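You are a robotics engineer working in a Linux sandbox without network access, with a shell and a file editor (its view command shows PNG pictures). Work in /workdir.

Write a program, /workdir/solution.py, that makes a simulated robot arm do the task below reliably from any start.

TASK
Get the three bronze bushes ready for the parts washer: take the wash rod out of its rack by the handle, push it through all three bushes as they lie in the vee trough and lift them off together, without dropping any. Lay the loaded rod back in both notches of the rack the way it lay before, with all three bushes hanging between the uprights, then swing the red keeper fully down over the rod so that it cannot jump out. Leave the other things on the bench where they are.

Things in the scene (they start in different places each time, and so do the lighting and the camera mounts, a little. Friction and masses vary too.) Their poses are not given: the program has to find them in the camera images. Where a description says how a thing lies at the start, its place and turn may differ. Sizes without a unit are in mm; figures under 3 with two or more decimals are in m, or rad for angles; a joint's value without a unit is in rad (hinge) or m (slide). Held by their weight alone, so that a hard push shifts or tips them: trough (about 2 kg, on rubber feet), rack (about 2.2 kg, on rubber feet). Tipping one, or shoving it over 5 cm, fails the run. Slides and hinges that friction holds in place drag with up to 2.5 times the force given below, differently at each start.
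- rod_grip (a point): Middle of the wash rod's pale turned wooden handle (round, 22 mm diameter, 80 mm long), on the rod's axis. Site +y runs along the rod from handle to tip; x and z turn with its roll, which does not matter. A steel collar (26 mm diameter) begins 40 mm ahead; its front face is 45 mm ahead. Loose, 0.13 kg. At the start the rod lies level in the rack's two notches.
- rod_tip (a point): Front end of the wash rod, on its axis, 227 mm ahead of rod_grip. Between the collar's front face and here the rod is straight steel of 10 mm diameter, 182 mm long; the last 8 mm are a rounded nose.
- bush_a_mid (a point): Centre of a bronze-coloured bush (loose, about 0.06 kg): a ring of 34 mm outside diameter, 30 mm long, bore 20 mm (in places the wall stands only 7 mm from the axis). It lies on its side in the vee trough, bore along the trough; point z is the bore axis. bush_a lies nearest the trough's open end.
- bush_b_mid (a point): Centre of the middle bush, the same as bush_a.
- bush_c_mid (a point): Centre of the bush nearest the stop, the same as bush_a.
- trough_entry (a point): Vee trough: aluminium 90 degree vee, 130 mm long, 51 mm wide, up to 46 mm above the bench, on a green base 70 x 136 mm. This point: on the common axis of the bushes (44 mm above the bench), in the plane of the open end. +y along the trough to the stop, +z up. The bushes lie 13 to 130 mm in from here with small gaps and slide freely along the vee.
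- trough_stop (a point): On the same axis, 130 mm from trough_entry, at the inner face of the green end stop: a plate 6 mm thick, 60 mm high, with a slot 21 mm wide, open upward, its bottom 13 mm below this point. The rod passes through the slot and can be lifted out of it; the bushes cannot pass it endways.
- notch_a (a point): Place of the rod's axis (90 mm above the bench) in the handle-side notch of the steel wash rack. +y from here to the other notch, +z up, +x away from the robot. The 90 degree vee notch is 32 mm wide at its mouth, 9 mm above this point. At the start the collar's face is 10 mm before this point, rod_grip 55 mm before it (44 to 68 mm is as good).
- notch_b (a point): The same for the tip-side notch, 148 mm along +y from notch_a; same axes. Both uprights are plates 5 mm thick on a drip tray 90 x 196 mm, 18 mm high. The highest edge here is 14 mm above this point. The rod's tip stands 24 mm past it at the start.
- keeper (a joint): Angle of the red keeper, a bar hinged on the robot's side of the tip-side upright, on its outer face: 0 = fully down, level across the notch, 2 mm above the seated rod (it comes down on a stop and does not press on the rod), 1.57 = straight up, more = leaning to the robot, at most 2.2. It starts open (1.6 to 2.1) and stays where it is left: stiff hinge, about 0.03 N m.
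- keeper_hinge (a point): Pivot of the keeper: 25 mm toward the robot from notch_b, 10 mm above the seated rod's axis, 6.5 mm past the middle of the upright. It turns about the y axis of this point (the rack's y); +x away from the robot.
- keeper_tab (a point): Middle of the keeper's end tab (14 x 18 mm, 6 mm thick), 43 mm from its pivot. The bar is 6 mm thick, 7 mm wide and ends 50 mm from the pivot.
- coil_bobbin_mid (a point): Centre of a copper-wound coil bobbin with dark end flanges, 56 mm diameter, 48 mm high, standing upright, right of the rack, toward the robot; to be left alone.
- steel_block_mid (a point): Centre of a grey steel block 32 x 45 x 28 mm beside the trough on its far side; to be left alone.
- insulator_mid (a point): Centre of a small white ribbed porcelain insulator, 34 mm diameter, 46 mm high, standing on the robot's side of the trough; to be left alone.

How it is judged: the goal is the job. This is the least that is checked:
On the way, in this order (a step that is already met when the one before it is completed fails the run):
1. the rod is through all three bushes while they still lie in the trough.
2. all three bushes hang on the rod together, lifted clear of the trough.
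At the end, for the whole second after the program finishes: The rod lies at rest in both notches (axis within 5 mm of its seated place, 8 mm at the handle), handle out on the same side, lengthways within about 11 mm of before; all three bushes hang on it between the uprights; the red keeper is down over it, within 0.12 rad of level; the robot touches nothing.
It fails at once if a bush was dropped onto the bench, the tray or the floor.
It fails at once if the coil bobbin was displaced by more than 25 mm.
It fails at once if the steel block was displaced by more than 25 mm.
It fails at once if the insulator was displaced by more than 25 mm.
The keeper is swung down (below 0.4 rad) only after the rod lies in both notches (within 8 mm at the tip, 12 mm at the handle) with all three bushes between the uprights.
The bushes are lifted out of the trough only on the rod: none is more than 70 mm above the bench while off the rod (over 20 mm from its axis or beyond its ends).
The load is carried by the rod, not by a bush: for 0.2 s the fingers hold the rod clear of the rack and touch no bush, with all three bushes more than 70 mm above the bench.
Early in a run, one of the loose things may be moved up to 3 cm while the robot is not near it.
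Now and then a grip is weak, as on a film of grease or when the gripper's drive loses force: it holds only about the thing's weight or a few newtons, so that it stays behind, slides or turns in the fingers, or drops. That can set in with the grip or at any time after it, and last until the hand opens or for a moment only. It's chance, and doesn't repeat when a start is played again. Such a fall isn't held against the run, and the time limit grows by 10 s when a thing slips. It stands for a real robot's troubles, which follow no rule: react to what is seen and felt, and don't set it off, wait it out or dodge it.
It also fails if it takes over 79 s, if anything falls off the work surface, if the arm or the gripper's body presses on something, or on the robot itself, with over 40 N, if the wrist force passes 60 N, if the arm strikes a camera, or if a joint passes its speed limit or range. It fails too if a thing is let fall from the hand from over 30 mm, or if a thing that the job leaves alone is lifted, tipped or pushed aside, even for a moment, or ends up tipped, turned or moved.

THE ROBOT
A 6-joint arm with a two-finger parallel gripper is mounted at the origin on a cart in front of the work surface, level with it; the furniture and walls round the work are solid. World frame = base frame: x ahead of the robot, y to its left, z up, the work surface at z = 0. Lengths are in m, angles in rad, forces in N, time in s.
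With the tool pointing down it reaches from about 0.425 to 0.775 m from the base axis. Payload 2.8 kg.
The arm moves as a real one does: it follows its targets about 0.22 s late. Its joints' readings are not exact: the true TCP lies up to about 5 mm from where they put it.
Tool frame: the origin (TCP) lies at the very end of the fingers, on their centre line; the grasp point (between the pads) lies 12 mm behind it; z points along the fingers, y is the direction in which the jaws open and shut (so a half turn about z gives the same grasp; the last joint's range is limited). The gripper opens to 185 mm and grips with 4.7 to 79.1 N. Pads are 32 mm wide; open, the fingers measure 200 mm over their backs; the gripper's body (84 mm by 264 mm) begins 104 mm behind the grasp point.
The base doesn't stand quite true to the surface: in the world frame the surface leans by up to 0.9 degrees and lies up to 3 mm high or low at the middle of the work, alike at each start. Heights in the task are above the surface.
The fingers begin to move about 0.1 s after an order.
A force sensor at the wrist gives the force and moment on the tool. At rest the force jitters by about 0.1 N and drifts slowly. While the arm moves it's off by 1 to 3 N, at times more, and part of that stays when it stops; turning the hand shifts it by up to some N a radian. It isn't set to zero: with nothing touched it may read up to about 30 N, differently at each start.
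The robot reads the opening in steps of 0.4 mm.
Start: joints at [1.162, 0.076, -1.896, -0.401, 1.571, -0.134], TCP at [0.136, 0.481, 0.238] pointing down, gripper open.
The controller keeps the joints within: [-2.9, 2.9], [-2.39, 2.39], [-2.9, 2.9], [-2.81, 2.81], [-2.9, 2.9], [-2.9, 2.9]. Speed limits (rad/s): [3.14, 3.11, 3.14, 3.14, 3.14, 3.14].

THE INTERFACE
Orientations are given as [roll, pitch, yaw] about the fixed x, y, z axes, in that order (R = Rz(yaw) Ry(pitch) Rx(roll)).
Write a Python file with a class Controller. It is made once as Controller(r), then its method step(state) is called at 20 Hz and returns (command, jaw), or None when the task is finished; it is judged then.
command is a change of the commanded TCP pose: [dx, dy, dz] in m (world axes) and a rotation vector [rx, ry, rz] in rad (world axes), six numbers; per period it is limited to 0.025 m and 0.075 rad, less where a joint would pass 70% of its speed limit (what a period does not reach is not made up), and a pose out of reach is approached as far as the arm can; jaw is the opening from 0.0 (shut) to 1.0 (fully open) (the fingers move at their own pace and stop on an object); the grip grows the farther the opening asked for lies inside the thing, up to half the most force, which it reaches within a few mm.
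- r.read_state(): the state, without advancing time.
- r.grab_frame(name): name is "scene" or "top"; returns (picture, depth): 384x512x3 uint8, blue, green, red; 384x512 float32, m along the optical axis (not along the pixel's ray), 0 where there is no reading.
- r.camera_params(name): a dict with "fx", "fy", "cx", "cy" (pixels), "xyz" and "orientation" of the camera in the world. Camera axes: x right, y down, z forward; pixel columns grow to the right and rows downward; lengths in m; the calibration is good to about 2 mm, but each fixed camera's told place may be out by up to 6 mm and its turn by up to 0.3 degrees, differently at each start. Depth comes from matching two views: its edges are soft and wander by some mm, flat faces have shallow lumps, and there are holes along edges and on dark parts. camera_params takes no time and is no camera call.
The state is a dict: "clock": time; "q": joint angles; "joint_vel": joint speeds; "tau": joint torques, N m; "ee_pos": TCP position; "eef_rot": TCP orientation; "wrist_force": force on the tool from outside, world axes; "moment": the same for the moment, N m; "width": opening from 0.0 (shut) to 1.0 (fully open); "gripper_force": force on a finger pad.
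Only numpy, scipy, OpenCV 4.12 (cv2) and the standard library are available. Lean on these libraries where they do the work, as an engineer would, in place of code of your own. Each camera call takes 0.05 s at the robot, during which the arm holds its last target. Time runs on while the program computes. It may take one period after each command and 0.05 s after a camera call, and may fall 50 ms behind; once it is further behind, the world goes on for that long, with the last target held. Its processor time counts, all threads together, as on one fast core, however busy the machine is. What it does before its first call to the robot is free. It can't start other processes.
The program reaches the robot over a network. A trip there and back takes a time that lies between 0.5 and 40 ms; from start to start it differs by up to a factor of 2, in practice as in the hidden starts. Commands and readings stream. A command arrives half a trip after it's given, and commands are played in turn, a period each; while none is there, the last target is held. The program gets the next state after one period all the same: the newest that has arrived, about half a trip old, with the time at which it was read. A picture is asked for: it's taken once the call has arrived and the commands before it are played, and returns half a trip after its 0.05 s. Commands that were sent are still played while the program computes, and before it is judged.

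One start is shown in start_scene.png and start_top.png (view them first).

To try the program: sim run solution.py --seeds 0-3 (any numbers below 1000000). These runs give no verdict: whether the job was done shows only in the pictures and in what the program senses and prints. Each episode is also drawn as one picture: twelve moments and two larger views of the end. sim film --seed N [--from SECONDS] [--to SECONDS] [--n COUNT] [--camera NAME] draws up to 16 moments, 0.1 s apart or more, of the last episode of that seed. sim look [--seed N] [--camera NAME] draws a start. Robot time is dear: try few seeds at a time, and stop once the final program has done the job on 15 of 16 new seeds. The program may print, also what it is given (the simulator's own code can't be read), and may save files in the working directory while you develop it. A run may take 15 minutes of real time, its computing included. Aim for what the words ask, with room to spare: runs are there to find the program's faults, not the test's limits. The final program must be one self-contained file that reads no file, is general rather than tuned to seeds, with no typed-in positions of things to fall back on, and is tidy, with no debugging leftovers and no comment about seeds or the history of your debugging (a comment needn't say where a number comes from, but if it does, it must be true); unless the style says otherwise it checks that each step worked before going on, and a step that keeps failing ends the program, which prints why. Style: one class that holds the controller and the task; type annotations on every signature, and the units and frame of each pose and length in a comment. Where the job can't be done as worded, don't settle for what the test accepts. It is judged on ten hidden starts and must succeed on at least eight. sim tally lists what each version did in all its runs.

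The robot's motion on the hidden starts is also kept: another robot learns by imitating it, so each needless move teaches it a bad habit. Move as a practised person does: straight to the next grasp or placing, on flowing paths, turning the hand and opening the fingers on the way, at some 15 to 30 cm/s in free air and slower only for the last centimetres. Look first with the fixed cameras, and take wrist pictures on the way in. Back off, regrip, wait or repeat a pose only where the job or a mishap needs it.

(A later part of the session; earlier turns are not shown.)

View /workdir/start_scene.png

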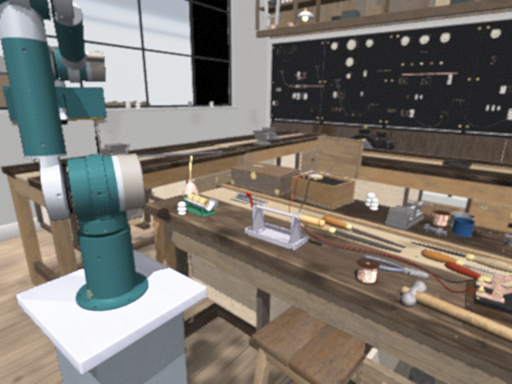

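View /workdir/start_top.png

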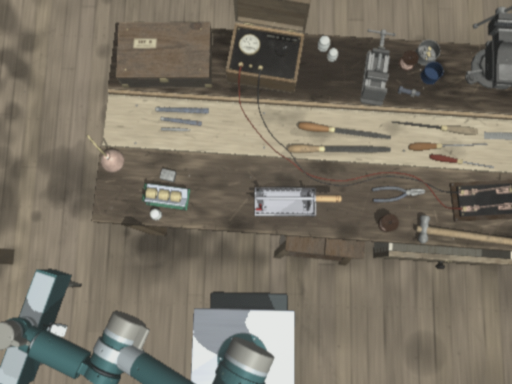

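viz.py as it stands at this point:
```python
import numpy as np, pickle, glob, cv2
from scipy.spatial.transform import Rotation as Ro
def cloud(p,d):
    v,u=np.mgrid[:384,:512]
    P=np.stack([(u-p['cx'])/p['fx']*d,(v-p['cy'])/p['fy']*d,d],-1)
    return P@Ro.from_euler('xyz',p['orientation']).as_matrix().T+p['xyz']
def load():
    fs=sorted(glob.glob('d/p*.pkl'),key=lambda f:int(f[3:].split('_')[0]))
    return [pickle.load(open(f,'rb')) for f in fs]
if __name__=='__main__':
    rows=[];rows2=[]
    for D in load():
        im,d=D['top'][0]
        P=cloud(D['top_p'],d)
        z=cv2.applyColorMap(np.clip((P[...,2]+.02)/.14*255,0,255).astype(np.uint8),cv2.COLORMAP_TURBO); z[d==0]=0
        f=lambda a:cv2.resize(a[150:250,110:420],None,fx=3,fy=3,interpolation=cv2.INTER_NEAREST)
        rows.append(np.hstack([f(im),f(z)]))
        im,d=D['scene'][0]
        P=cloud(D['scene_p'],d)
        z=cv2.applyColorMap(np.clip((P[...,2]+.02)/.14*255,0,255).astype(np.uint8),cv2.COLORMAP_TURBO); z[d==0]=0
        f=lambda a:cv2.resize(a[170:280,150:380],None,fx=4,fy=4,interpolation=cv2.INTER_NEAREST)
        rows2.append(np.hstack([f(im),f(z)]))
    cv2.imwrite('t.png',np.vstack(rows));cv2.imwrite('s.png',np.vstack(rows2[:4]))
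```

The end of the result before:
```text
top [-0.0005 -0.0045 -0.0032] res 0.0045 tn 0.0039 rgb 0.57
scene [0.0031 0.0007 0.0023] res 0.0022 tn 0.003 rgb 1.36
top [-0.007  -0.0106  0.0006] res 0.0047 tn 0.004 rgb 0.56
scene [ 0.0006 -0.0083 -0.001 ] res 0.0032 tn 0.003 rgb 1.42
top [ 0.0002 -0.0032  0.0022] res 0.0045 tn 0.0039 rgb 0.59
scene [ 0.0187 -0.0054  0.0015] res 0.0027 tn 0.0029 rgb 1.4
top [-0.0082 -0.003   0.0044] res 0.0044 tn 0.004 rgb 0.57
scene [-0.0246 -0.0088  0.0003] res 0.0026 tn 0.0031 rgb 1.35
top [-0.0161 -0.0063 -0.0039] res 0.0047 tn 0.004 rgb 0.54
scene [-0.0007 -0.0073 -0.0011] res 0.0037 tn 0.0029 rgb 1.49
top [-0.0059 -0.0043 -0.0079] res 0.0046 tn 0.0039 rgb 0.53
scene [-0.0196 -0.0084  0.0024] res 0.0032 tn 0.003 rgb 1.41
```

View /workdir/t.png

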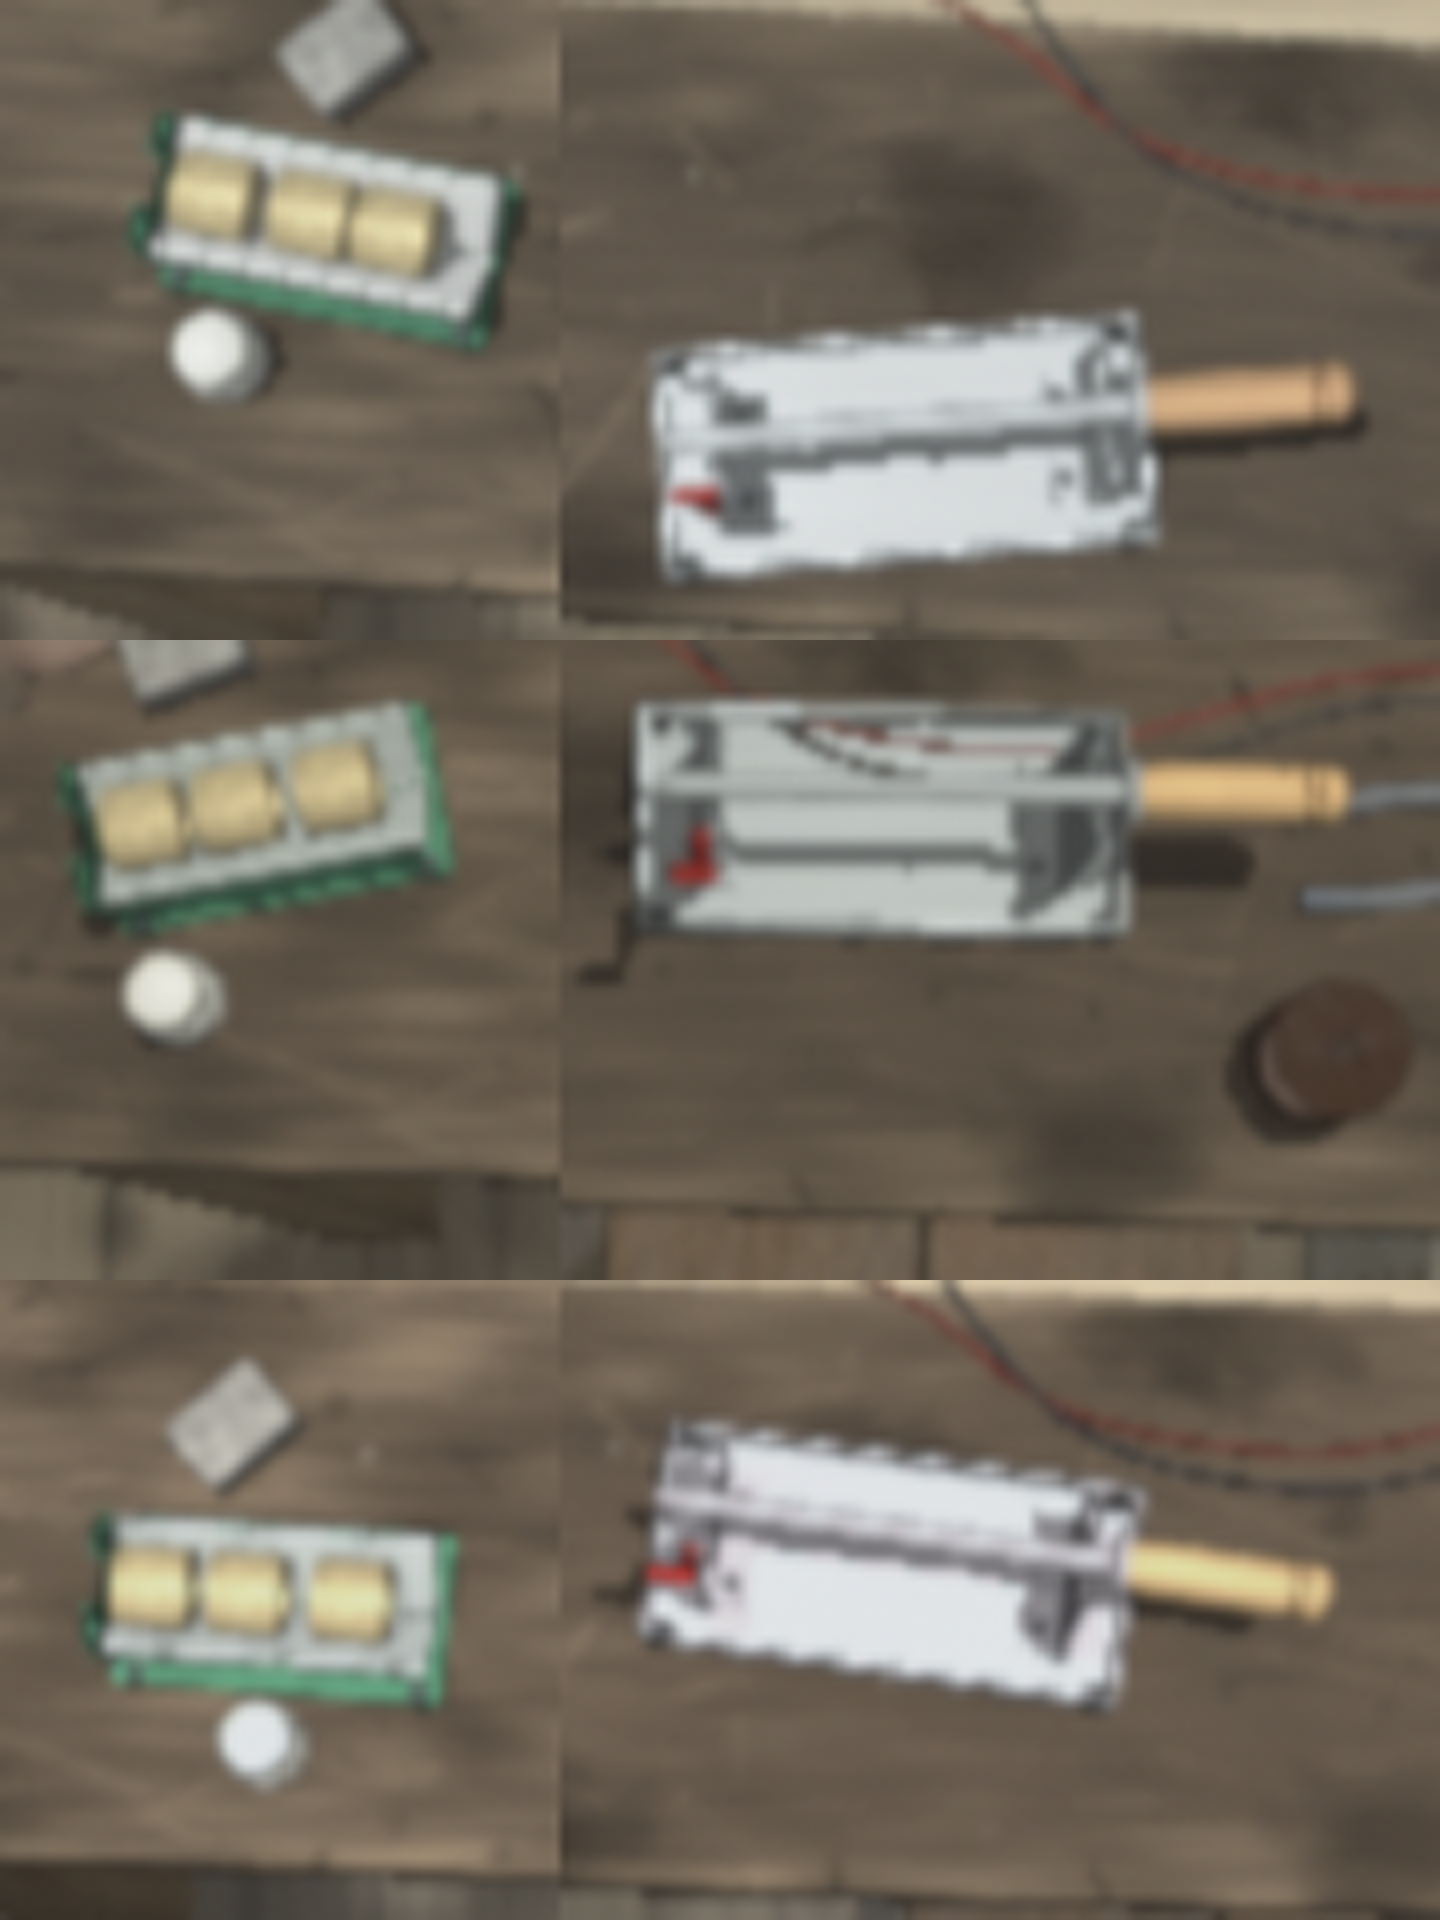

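```bash
cd /workdir; cat > per.py <<'E'
import numpy as np, cv2
from scipy.spatial.transform import Rotation as Ro
def cloud(p,d):
    v,u=np.mgrid[:384,:512]
    P=np.stack([(u-p['cx'])/p['fx']*d,(v-p['cy'])/p['fy']*d,d],-1)
    return P@Ro.from_euler('xyz',p['orientation']).as_matrix().T+p['xyz']
def onz(p,uv,z):
    R=Ro.from_euler('xyz',p['orientation']).as_matrix()
    r=np.c_[(uv[:,0]-p['cx'])/p['fx'],(uv[:,1]-p['cy'])/p['fy'],np.ones(len(uv))]@R.T
    return p['xyz']+r*((z-p['xyz'][2])/r[:,2:])
def coarse(p,im,d):
    P=cloud(p,d);f=im.astype(float);out=[]
    roi=(P[...,0]>.42)&(P[...,0]<.68)&(abs(P[...,1])<.42)
    for lo,hi,z in((.07,.12,.09),(.04,.075,.044)):
        m=roi&(P[...,2]>lo)&(P[...,2]<hi)&(f[...,2]-f[...,0]>50)&(f[...,1]-f[...,0]>25)
        m=cv2.morphologyEx(m.astype(np.uint8),cv2.MORPH_CLOSE,np.ones((5,5)))
        n,l,s,c=cv2.connectedComponentsWithStats(m);k=1+s[1:,4].argmax()
        v,u=np.nonzero(l==k);Q=onz(p,np.c_[u,v],z);c=Q.mean(0);a=np.linalg.svd(Q-c,full_matrices=False)[2][0];a*=np.sign(a[1])
        out.append((c,a))
    return out
E
cat > probe2.py <<E
$(cat per.py)
import pickle,os
class Controller:
    def __init__(s,r):
        s.r=r;s.st=r.read_state();s.p=s.st['ee_pos'].copy();s.R=Ro.from_euler('xyz',s.st['eef_rot']);s.j=1.;s.log=[];s.sh={};s.g=s.run()
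        s.cp={c:r.camera_params(c) for c in('top','scene')}
    def shot(s,n):
        s.sh[n]=dict(st=s.st,**{c:s.r.grab_frame(c) for c in s.cp})
    def step(s,st):
        s.st=st;s.log.append(dict(st,cmd=s.p.copy(),j=s.j))
        try: p,R=next(s.g)
        except StopIteration:
            pickle.dump(dict(cp=s.cp,sh=s.sh,log=s.log),open('/workdir/d/m_%d.pkl'%int(s.cp['top']['xyz'][0]*1e5),'wb'));return None
        c=np.r_[p-s.p,(R*s.R.inv()).as_rotvec()];s.p=p.copy();s.R=R
        return c,s.j
    def mv(s,p,R,T,via=None,j=None):
        p0,R0,j0=s.p.copy(),s.R,s.j;n=int(T*20);via=(p0+p)/2 if via is None else via
        for i in range(1,n+1):
            t=i/n;t=t*t*(3-2*t)
            if j is not None:s.j=j0+(j-j0)*t
            yield (1-t)**2*p0+2*t*(1-t)*via+t*t*p,Ro.from_rotvec((R*R0.inv()).as_rotvec()*t)*R0
    def w(s,T):
        for i in range(int(T*20)):yield s.p,s.R
    def run(s):
        s.shot('start');(h,a),(b,e)=coarse(s.cp['top'],*s.sh['start']['top']);print(h,a,b,e)
        ro=lambda a:Ro.from_euler('xyz',[np.pi,0,np.arctan2(a[1],a[0])]);Z=np.array([0,0,1.])
        g=h+.012*a-.012*Z;R=ro(a)
        yield from s.mv(g+.08*Z,R,4.5,np.array([.62,.35,.25]),.3);yield from s.w(.6);s.shot('above')
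        yield from s.mv(g,R,1.);yield from s.w(.7);s.shot('down')
        yield from s.mv(g,R,1.5,j=.06);yield from s.w(.7);s.shot('grip')
        yield from s.mv(g+.09*Z,R,1.2);yield from s.w(.7);s.shot('lift')
        q=b-e*(.075+.02+.215)-.012*Z
        yield from s.mv(q+.13*Z,ro(e),2.);yield from s.w(.7);s.shot('over');print(q,s.st['q'])
E
sim run probe2.py --seeds 0-1; ls d pics
```

```text
seed 0: ran (15.72 s)
  peaks (forces smoothed over 0.04 s; joint_speed as a share of its limit): {'wrist_N': 4.15, 'joint_speed': 0.2}
  printed:
    [ 0.47655403 -0.22296602  0.09      ] [-6.84841069e-02  9.97652207e-01 -1.05917901e-27] [0.55479308 0.26980258 0.044     ] [ 1.97690875e-01  9.80264412e-01 -1.60188077e-28]
    [ 0.49350891 -0.03407939  0.032     ] [-0.20477117  0.18140851 -2.09035817 -0.70186934  1.57293479 -1.57635638]
seed 1: ran (15.8 s)
  peaks (forces smoothed over 0.04 s; joint_speed as a share of its limit): {'wrist_N': 5.84, 'joint_speed': 0.22}
  printed:
    [ 0.53281298 -0.36178202  0.09      ] [-1.42379320e-02  9.99898636e-01 -4.87778840e-27] [0.54792089 0.34127728 0.044     ] [-1.84294799e-01  9.82871012e-01 -3.23017405e-29]
    [0.60505228 0.03658727 0.032     ] [-0.05066908  0.44477046 -1.69549688 -0.56936093  1.57218423 -1.80637404]
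seed 0 drawn, picture: /workdir/pics/film_8_0.png
seed 1 drawn, picture: /workdir/pics/film_8_1.png
2 run
d:
m_27349.pkl
m_27369.pkl
p0_873.pkl
p1_878.pkl
p2_876.pkl
p3_879.pkl
p4_915.pkl
p5_912.pkl

pics:
film_8_0.png
film_8_1.png
look_1.png
look_2.png
```

View /workdir/pics/film_8_0.png

```bash
cd /workdir; cat > a2.py <<'E'
from viz import *
np.set_printoptions(precision=4,suppress=True,linewidth=200)
D=pickle.load(open('d/m_27369.pkl','rb'))
rows=[]
for n in('above','down','grip','over'):
    s=D['sh'][n]
    rows.append(np.hstack([cv2.resize(s['top'][0][120:280,120:380],None,fx=3.5,fy=3.5,interpolation=cv2.INTER_CUBIC),cv2.resize(s['scene'][0][100:260,150:410],None,fx=3.5,fy=3.5,interpolation=cv2.INTER_CUBIC)]))
cv2.imwrite('t.png',np.vstack(rows))
for f in('d/m_27369.pkl','d/m_27349.pkl'):
  D=pickle.load(open(f,'rb'));f0=D['log'][0]['wrist_force'];m0=D['log'][0]['moment']
  for l in D['log'][::6]:print('%.2f'%l['clock'],l['ee_pos'],((l['ee_pos']-l['cmd'])*1e3).round(1),(l['wrist_force']-f0).round(1),(l['moment']-m0).round(2),round(l['j']*185,1),round(l['width']*185,1),round(l['gripper_force'],1))
E
python3 a2.py
```

View /workdir/t.png

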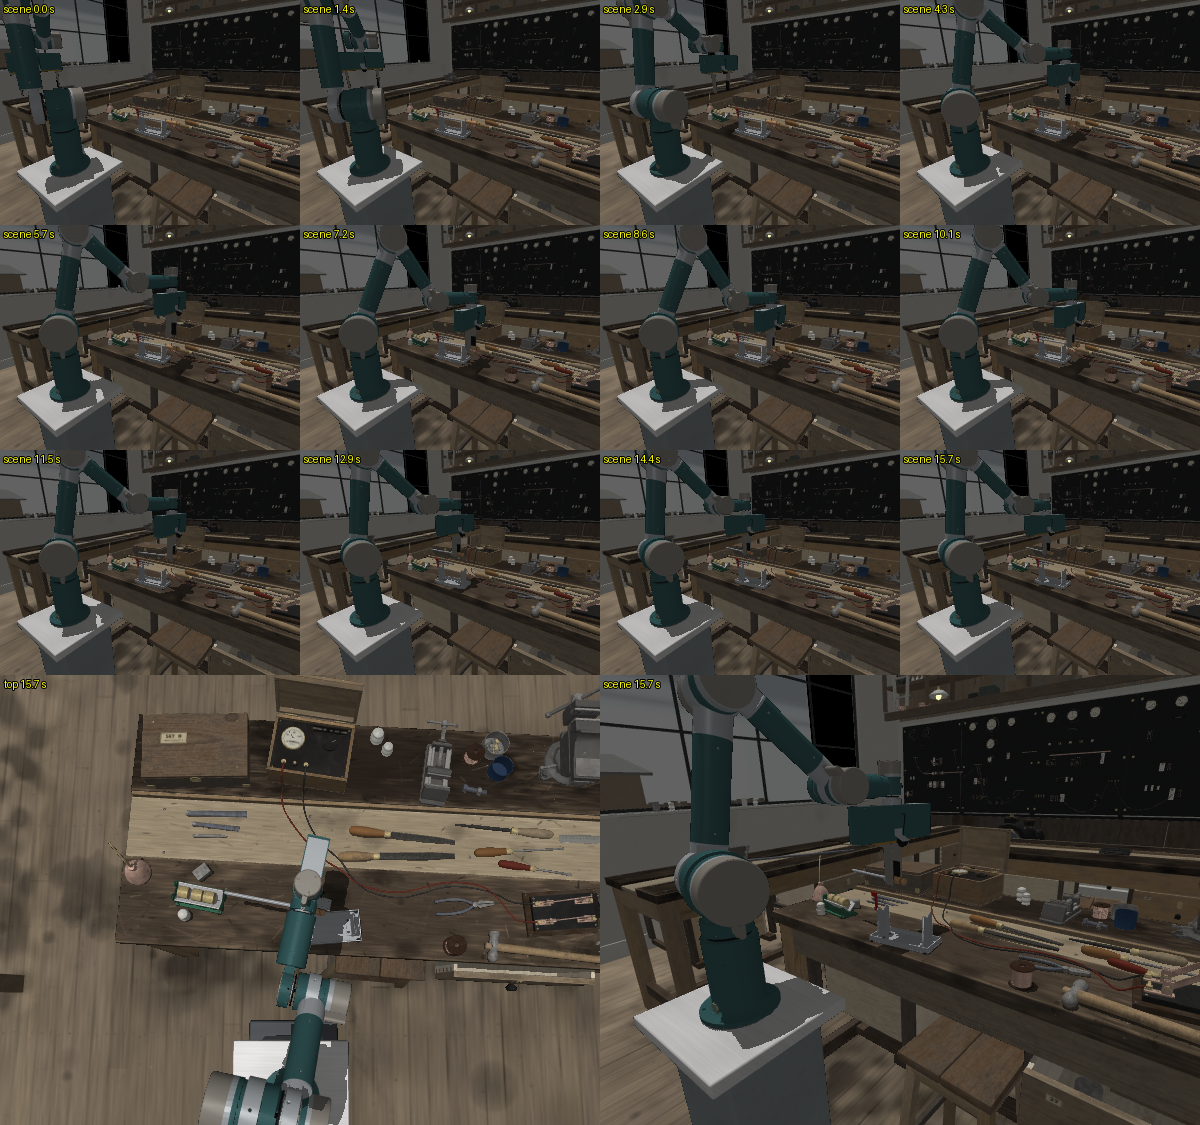

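```text
0.00 [0.1355 0.4808 0.2377] [0. 0. 0.] [0. 0. 0.] [0. 0. 0.] 185.0 185.1 0.0
0.42 [0.1364 0.4805 0.2377] [-11.3   3.1  -0.3] [-0.7  0.1  0.1] [ 0.02  0.05 -0.  ] 183.4 184.4 0.0
0.72 [0.1552 0.4751 0.238 ] [-25.9   8.   -0.6] [-0.9 -0.2 -0.4] [0.01 0.04 0.  ] 178.7 181.2 0.0
1.02 [0.1932 0.4637 0.241 ] [-36.2  14.8   1.9] [ 0.5  0.7 -0. ] [ 0.01  0.03 -0.  ] 171.5 175.1 0.0
1.32 [0.2437 0.4435 0.2413] [-42.4  21.9   2.5] [-1.1  0.3 -0.1] [ 0.01  0.02 -0.01] 162.3 166.8 0.0
1.62 [0.3008 0.4138 0.2405] [-43.6  29.7   3.4] [-0.6  1.   0.6] [ 0.04  0.02 -0.  ] 151.4 156.4 0.0
1.93 [0.3572 0.3725 0.2371] [-41.5  37.1   3.7] [-0.1  0.6 -0.4] [ 0.02  0.02 -0.  ] 139.4 145.0 0.0
2.23 [0.4096 0.3214 0.2332] [-34.6  45.5   5.6] [-1.6  0.2  0.1] [0.04 0.02 0.01] 126.7 132.8 0.0
2.52 [0.4553 0.2607 0.2305] [-22.9  53.9  10.8] [-2.   0.2  0.1] [0.04 0.03 0.  ] 113.8 119.8 0.0
2.83 [0.4863 0.1894 0.2219] [-13.1  58.7  12. ] [-1.7  0.7  0.1] [0.03 0.04 0.01] 101.1 106.9 0.0
3.12 [0.5047 0.1118 0.2117] [-3.6 60.8 13. ] [-1.8  0.3 -0.4] [0.02 0.05 0.  ] 89.1 94.7 0.0
3.42 [0.5111 0.0318 0.2004] [ 4.1 59.2 13.3] [-2.5  0.1  0.3] [0.04 0.06 0.  ] 78.2 83.2 0.0
3.73 [ 0.5079 -0.0455  0.1888] [ 9.  53.4 12.8] [-3.2  0.  -0.1] [0.04 0.07 0.01] 69.0 73.2 0.0
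4.03 [ 0.4988 -0.1144  0.178 ] [10.5 43.1 11.3] [-2.9  0.6 -0.1] [ 0.02  0.07 -0.  ] 61.8 64.9 0.0
4.33 [ 0.4878 -0.1687  0.1691] [ 8.5 28.   8.8] [-3.4 -0.1 -0.1] [0.01 0.09 0.  ] 57.1 58.8 0.0
4.62 [ 0.4789 -0.2012  0.1617] [3.1 9.8 3.7] [-2.9 -0.6 -0.2] [-0.01  0.1   0.01] 55.5 56.0 0.0
4.92 [ 0.4763 -0.2098  0.1592] [0.5 1.2 1.2] [-3.   0.1 -0.2] [0.02 0.08 0.  ] 55.5 55.6 0.0
5.22 [ 0.4761 -0.2104  0.159 ] [0.4 0.6 1. ] [-3.1  0.1 -0.1] [0.03 0.08 0.01] 55.5 55.6 0.0
5.67 [ 0.4766 -0.2109  0.1567] [ 0.9  0.1 16. ] [-2.5  0.1  0.8] [0.04 0.07 0.01] 55.5 55.6 0.0
5.97 [ 0.4762 -0.2107  0.1327] [ 0.5  0.3 26.5] [-2.5  0.1  0.9] [0.03 0.08 0.01] 55.5 55.6 0.0
6.27 [ 0.4757 -0.2104  0.099 ] [ 0.   0.5 18.8] [-3.5 -0.2 -0.4] [0.03 0.08 0.  ] 55.5 55.6 0.0
6.57 [ 0.4755 -0.2103  0.0803] [-0.3  0.7  2.3] [-3.3 -0.1 -0.6] [0.03 0.09 0.01] 55.5 55.6 0.0
6.87 [ 0.4761 -0.2107  0.0793] [0.4 0.3 1.3] [-3.2  0.4 -0.1] [0.05 0.08 0.01] 55.5 55.6 0.0
7.30 [ 0.4759 -0.2106  0.0788] [0.2 0.4 0.8] [-3.1  0.4 -0.1] [0.04 0.09 0.  ] 54.9 55.6 0.0
7.60 [ 0.4759 -0.2106  0.0788] [0.2 0.4 0.8] [-3.1  0.3 -0.1] [0.05 0.09 0.  ] 47.7 51.7 0.0
7.90 [ 0.4759 -0.2106  0.0788] [0.2 0.4 0.8] [-3.1  0.4 -0.2] [0.05 0.08 0.01] 35.5 41.6 0.0
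8.20 [ 0.4759 -0.2106  0.0788] [0.2 0.4 0.8] [-2.9  0.3 -0.2] [ 0.04  0.07 -0.  ] 22.6 28.3 0.0
8.50 [ 0.4758 -0.2105  0.0787] [0.1 0.4 0.7] [-5.9 -0.2  2.9] [-0.    0.81  0.15] 13.3 21.5 39.2
8.80 [ 0.4758 -0.2105  0.0787] [0.1 0.4 0.7] [-6.  -0.3  2.9] [0.   0.8  0.15] 11.1 21.5 39.2
9.10 [ 0.4758 -0.2106  0.0787] [0.1 0.4 0.7] [-6.1 -0.1  2.9] [-0.01  0.82  0.15] 11.1 21.5 39.2
9.40 [ 0.4758 -0.2105  0.0787] [0.1 0.4 0.7] [-5.9 -0.4  2.9] [-0.01  0.81  0.15] 11.1 21.5 39.2
9.84 [ 0.4749 -0.21    0.0786] [ -0.8   1.  -13.5] [-3.1  0.1 -0.7] [0.01 0.15 0.09] 11.1 21.5 39.1
10.14 [ 0.4751 -0.2101  0.0991] [ -0.6   0.9 -23.9] [-2.7  0.4 -1.8] [-0.1   0.04 -0.  ] 11.1 21.5 39.1
10.44 [ 0.4754 -0.2103  0.1307] [ -0.3   0.7 -23.3] [-3.2  0.9 -1.3] [-0.07  0.07  0.01] 11.1 21.5 39.1
10.74 [ 0.4757 -0.2104  0.1585] [-0.   0.6 -9.5] [-2.8 -0.1 -0.9] [-0.07  0.07  0.  ] 11.1 21.5 39.1
11.04 [ 0.4758 -0.2105  0.1677] [ 0.   0.5 -0.3] [-2.9  0.1 -1.5] [-0.08  0.07 -0.  ] 11.1 21.5 39.1
11.34 [ 0.4758 -0.2105  0.1685] [0.1 0.5 0.5] [-3.2  0.2 -1.8] [-0.08  0.08  0.  ] 11.1 21.5 39.1
11.78 [ 0.4759 -0.2106  0.1688] [-0.3 -4.5  1. ] [-3.   0.1 -1.5] [-0.08  0.07  0.01] 11.1 21.5 39.1
12.07 [ 0.4774 -0.2023  0.1699] [ -1.1 -18.9   2.8] [-2.6  0.  -1.2] [-0.11  0.07  0.01] 11.1 21.5 39.1
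12.38 [ 0.4797 -0.1745  0.1677] [ -2.3 -25.8   1.8] [-2.7  0.1 -1.7] [-0.1   0.06  0.  ] 11.1 21.5 39.1
12.68 [ 0.4834 -0.1386  0.1665] [ -2.6 -29.3   2. ] [-2.4 -0.1 -1.5] [-0.09  0.06 -0.  ] 11.1 21.5 39.1
12.97 [ 0.4872 -0.0996  0.1652] [ -2.4 -27.3   1.9] [-1.  -0.1 -1. ] [-0.09  0.04 -0.01] 11.1 21.5 39.1
13.28 [ 0.4906 -0.0646  0.164 ] [ -1.8 -19.8   1.6] [-1.3  0.5 -1.9] [-0.08  0.02 -0.01] 11.1 21.5 39.1
13.57 [ 0.4931 -0.0411  0.1637] [-0.4 -7.   1.7] [-0.7  0.2 -1.5] [-0.07  0.03 -0.01] 11.1 21.5 39.1
13.88 [ 0.4939 -0.0342  0.1639] [ 0.3 -0.2  1.9] [-0.8  0.5 -1.1] [-0.08  0.04 -0.  ] 11.1 21.5 39.1
14.18 [ 0.4938 -0.0338  0.1635] [0.3 0.3 1.5] [-0.9  0.4 -1.2] [-0.09  0.04  0.01] 11.1 21.5 39.1
0.00 [0.1355 0.4808 0.2377] [0. 0. 0.] [0. 0. 0.] [0. 0. 0.] 185.0 185.1 0.0
0.43 [0.1362 0.4806 0.2377] [-11.5   3.2  -0.3] [-0.5  0.4 -0. ] [ 0.01  0.04 -0.  ] 183.4 184.4 0.0
0.73 [0.1544 0.4752 0.2379] [-26.8   8.5  -0.8] [-0.7  0.5 -0.9] [-0.    0.04  0.01] 178.7 181.2 0.0
1.03 [0.1922 0.4636 0.2408] [-37.8  16.1   1.7] [-0.5 -0.2  0.9] [-0.    0.02 -0.  ] 171.5 175.1 0.0
1.33 [0.2431 0.4422 0.2413] [-44.8  24.8   2.5] [0.5 0.3 0.5] [ 0.01  0.01 -0.01] 162.3 166.8 0.0
1.63 [0.3014 0.4094 0.2405] [-46.9  34.7   3.4] [-0.2  1.2 -0.5] [ 0.01 -0.01 -0.  ] 151.4 156.8 0.0
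1.93 [0.3601 0.3629 0.2372] [-45.6  44.7   3.8] [ 1.3  1.1 -0.4] [ 0.01 -0.02 -0.01] 139.4 145.3 0.0
2.23 [0.4163 0.3037 0.2335] [-39.5  55.9   5.8] [ 2.   1.  -0.5] [ 0.02 -0.03  0.01] 126.7 133.1 0.0
2.53 [0.4666 0.2315 0.2301] [-28.8  66.7  10.4] [0.5 1.7 0.1] [ 0.01 -0.02  0.  ] 113.8 120.2 0.0
2.83 [0.5044 0.1462 0.2223] [-18.9  73.9  12.4] [1.1 1.  0.3] [ 0.01 -0.03  0.01] 101.1 107.3 0.0
3.13 [0.5293 0.0521 0.2115] [-10.2  77.3  12.8] [0.5 1.  0.8] [ 0.01 -0.04  0.  ] 89.1 94.7 0.0
3.43 [ 0.5406 -0.0451  0.1974] [-5.1 76.7 10.3] [1.7 0.7 0.6] [-0.01 -0.05  0.  ] 78.2 83.2 0.0
3.73 [ 0.545  -0.1401  0.1859] [ 0.4 70.3  9.9] [ 1.5  1.2 -0.5] [-0.03 -0.05  0.01] 69.0 73.2 0.0
4.03 [ 0.5428 -0.2255  0.1752] [ 3.  57.7  8.5] [ 1.2  1.9 -0.6] [-0.04 -0.04  0.01] 61.8 64.9 0.0
4.33 [ 0.5389 -0.2945  0.1678] [ 4.1 37.6  7.5] [1.  0.5 0.5] [-0.05 -0.03  0.01] 57.1 59.2 0.0
4.63 [ 0.5344 -0.3363  0.1611] [ 1.7 13.4  3.1] [ 2.   0.8 -0.1] [-0.06 -0.02  0.01] 55.5 56.0 0.0
4.93 [ 0.5331 -0.3481  0.1591] [0.4 1.6 1.1] [1.1 1.1 0. ] [-0.03 -0.03  0.02] 55.5 55.6 0.0
5.23 [ 0.533  -0.349   0.1589] [0.3 0.8 0.9] [1.3 1.6 0.2] [-0.   -0.03  0.01] 55.5 55.6 0.0
5.68 [ 0.5333 -0.3497  0.1573] [ 0.7  0.1 16.6] [1.2 1.5 0.1] [ 0.   -0.02  0.01] 55.5 55.6 0.0
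5.98 [ 0.5332 -0.3496  0.1338] [ 0.6  0.2 27.6] [ 0.2  0.8 -0.2] [-0.01 -0.03  0.02] 55.5 55.6 0.0
6.28 [ 0.5329 -0.3493  0.1   ] [ 0.2  0.5 19.7] [ 1.2  1.4 -0.5] [-0.02 -0.03  0.02] 55.5 55.6 0.0
6.58 [ 0.5326 -0.3491  0.0807] [-0.   0.7  2.7] [ 1.3  1.4 -0.3] [-0.01 -0.03  0.  ] 55.5 55.6 0.0
6.88 [ 0.533  -0.3495  0.0794] [0.4 0.3 1.4] [1.4 1.6 0. ] [-0.01 -0.03  0.01] 55.5 55.6 0.0
7.33 [ 0.5329 -0.3493  0.0788] [0.2 0.5 0.8] [1.3 1.3 0. ] [ 0.   -0.03  0.01] 54.9 55.6 0.0
7.63 [ 0.5329 -0.3493  0.0788] [0.2 0.5 0.8] [1.3 1.4 0.1] [-0.   -0.03  0.01] 47.7 52.0 0.0
7.93 [ 0.5329 -0.3493  0.0788] [0.2 0.5 0.8] [1.4 1.4 0.2] [-0.01 -0.04  0.01] 35.5 42.0 0.0
8.23 [ 0.5331 -0.3492  0.0789] [0.5 0.6 0.9] [2.9 1.5 0.3] [-0.01 -0.36 -0.01] 22.6 28.7 0.7
8.53 [ 0.5332 -0.3492  0.0789] [0.5 0.6 0.9] [3.1 1.3 1.5] [ 0.05 -0.45 -0.1 ] 13.3 21.9 38.2
8.83 [ 0.5332 -0.3492  0.0789] [0.6 0.6 0.9] [3.  1.4 1.6] [ 0.05 -0.45 -0.1 ] 11.1 21.9 38.2
9.13 [ 0.5332 -0.3492  0.0789] [0.6 0.6 0.9] [3.  1.4 1.4] [ 0.05 -0.46 -0.09] 11.1 21.9 38.2
9.43 [ 0.5332 -0.3492  0.0789] [0.6 0.6 0.9] [3.2 1.4 1.4] [ 0.06 -0.46 -0.1 ] 11.1 21.9 38.2
9.89 [ 0.533  -0.349   0.0789] [  0.3   0.8 -13.2] [ 5.7 -0.3  2.2] [-0.28 -1.06 -0.17] 11.1 21.9 38.3
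10.19 [ 0.5314 -0.348   0.0966] [ -1.3   1.7 -26.4] [ 1.5  1.8 -1. ] [-0.12 -0.04  0.01] 11.1 21.5 38.6
10.49 [ 0.5327 -0.3492  0.1304] [  0.    0.6 -23.5] [ 1.7  1.1 -1.4] [-0.12 -0.03  0.01] 11.1 21.5 38.6
10.79 [ 0.533  -0.3494  0.1586] [ 0.4  0.3 -9.4] [ 1.2  1.7 -0.8] [-0.11 -0.03  0.01] 11.1 21.5 38.6
11.09 [ 0.5327 -0.3494  0.1678] [ 0.   0.3 -0.2] [ 1.3  1.3 -1.4] [-0.11 -0.02  0.01] 11.1 21.5 38.6
11.39 [ 0.5326 -0.3495  0.1685] [-0.   0.3  0.5] [ 1.6  1.2 -1.5] [-0.11 -0.03  0.01] 11.1 21.5 38.6
11.84 [ 0.5327 -0.3496  0.169 ] [ -2.  -10.6   1.1] [ 1.3  0.8 -1.4] [-0.12 -0.03  0.01] 11.1 21.5 38.6
12.14 [ 0.5366 -0.3296  0.1693] [ -7.4 -40.2   2.2] [ 1.2  1.1 -1.7] [-0.18 -0.    0.  ] 11.1 21.5 38.6
12.44 [ 0.5477 -0.2724  0.1679] [-10.4 -58.6   2. ] [ 1.6  0.6 -1.2] [-0.15 -0.03  0.02] 11.1 21.5 38.6
12.74 [ 0.5626 -0.1944  0.1668] [-11.7 -66.6   2.2] [ 0.8  0.6 -0.5] [-0.13 -0.04  0.02] 11.1 21.5 38.6
13.04 [ 0.5783 -0.1092  0.1654] [-11.1 -62.4   2.1] [ 1.4  2.2 -0.7] [-0.1  -0.06  0.01] 11.1 21.5 38.6
13.34 [ 0.5903 -0.0321  0.1649] [-10.3 -45.2   2.5] [ 2.3  2.  -1.8] [-0.06 -0.05  0.02] 11.1 21.5 38.6
13.64 [0.6012 0.0201 0.1644] [ -3.9 -16.5   2.4] [ 2.1  2.8 -1.6] [-0.02 -0.06  0.01] 11.1 21.5 38.6
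13.94 [0.6048 0.0354 0.1629] [-0.2 -1.1  0.9] [ 1.7  2.3 -1.6] [-0.09 -0.06  0.03] 11.1 21.5 38.6
14.24 [0.6052 0.0364 0.1628] [ 0.2 -0.2  0.8] [ 1.8  2.3 -1.2] [-0.1  -0.05  0.02] 11.1 21.5 38.6
```

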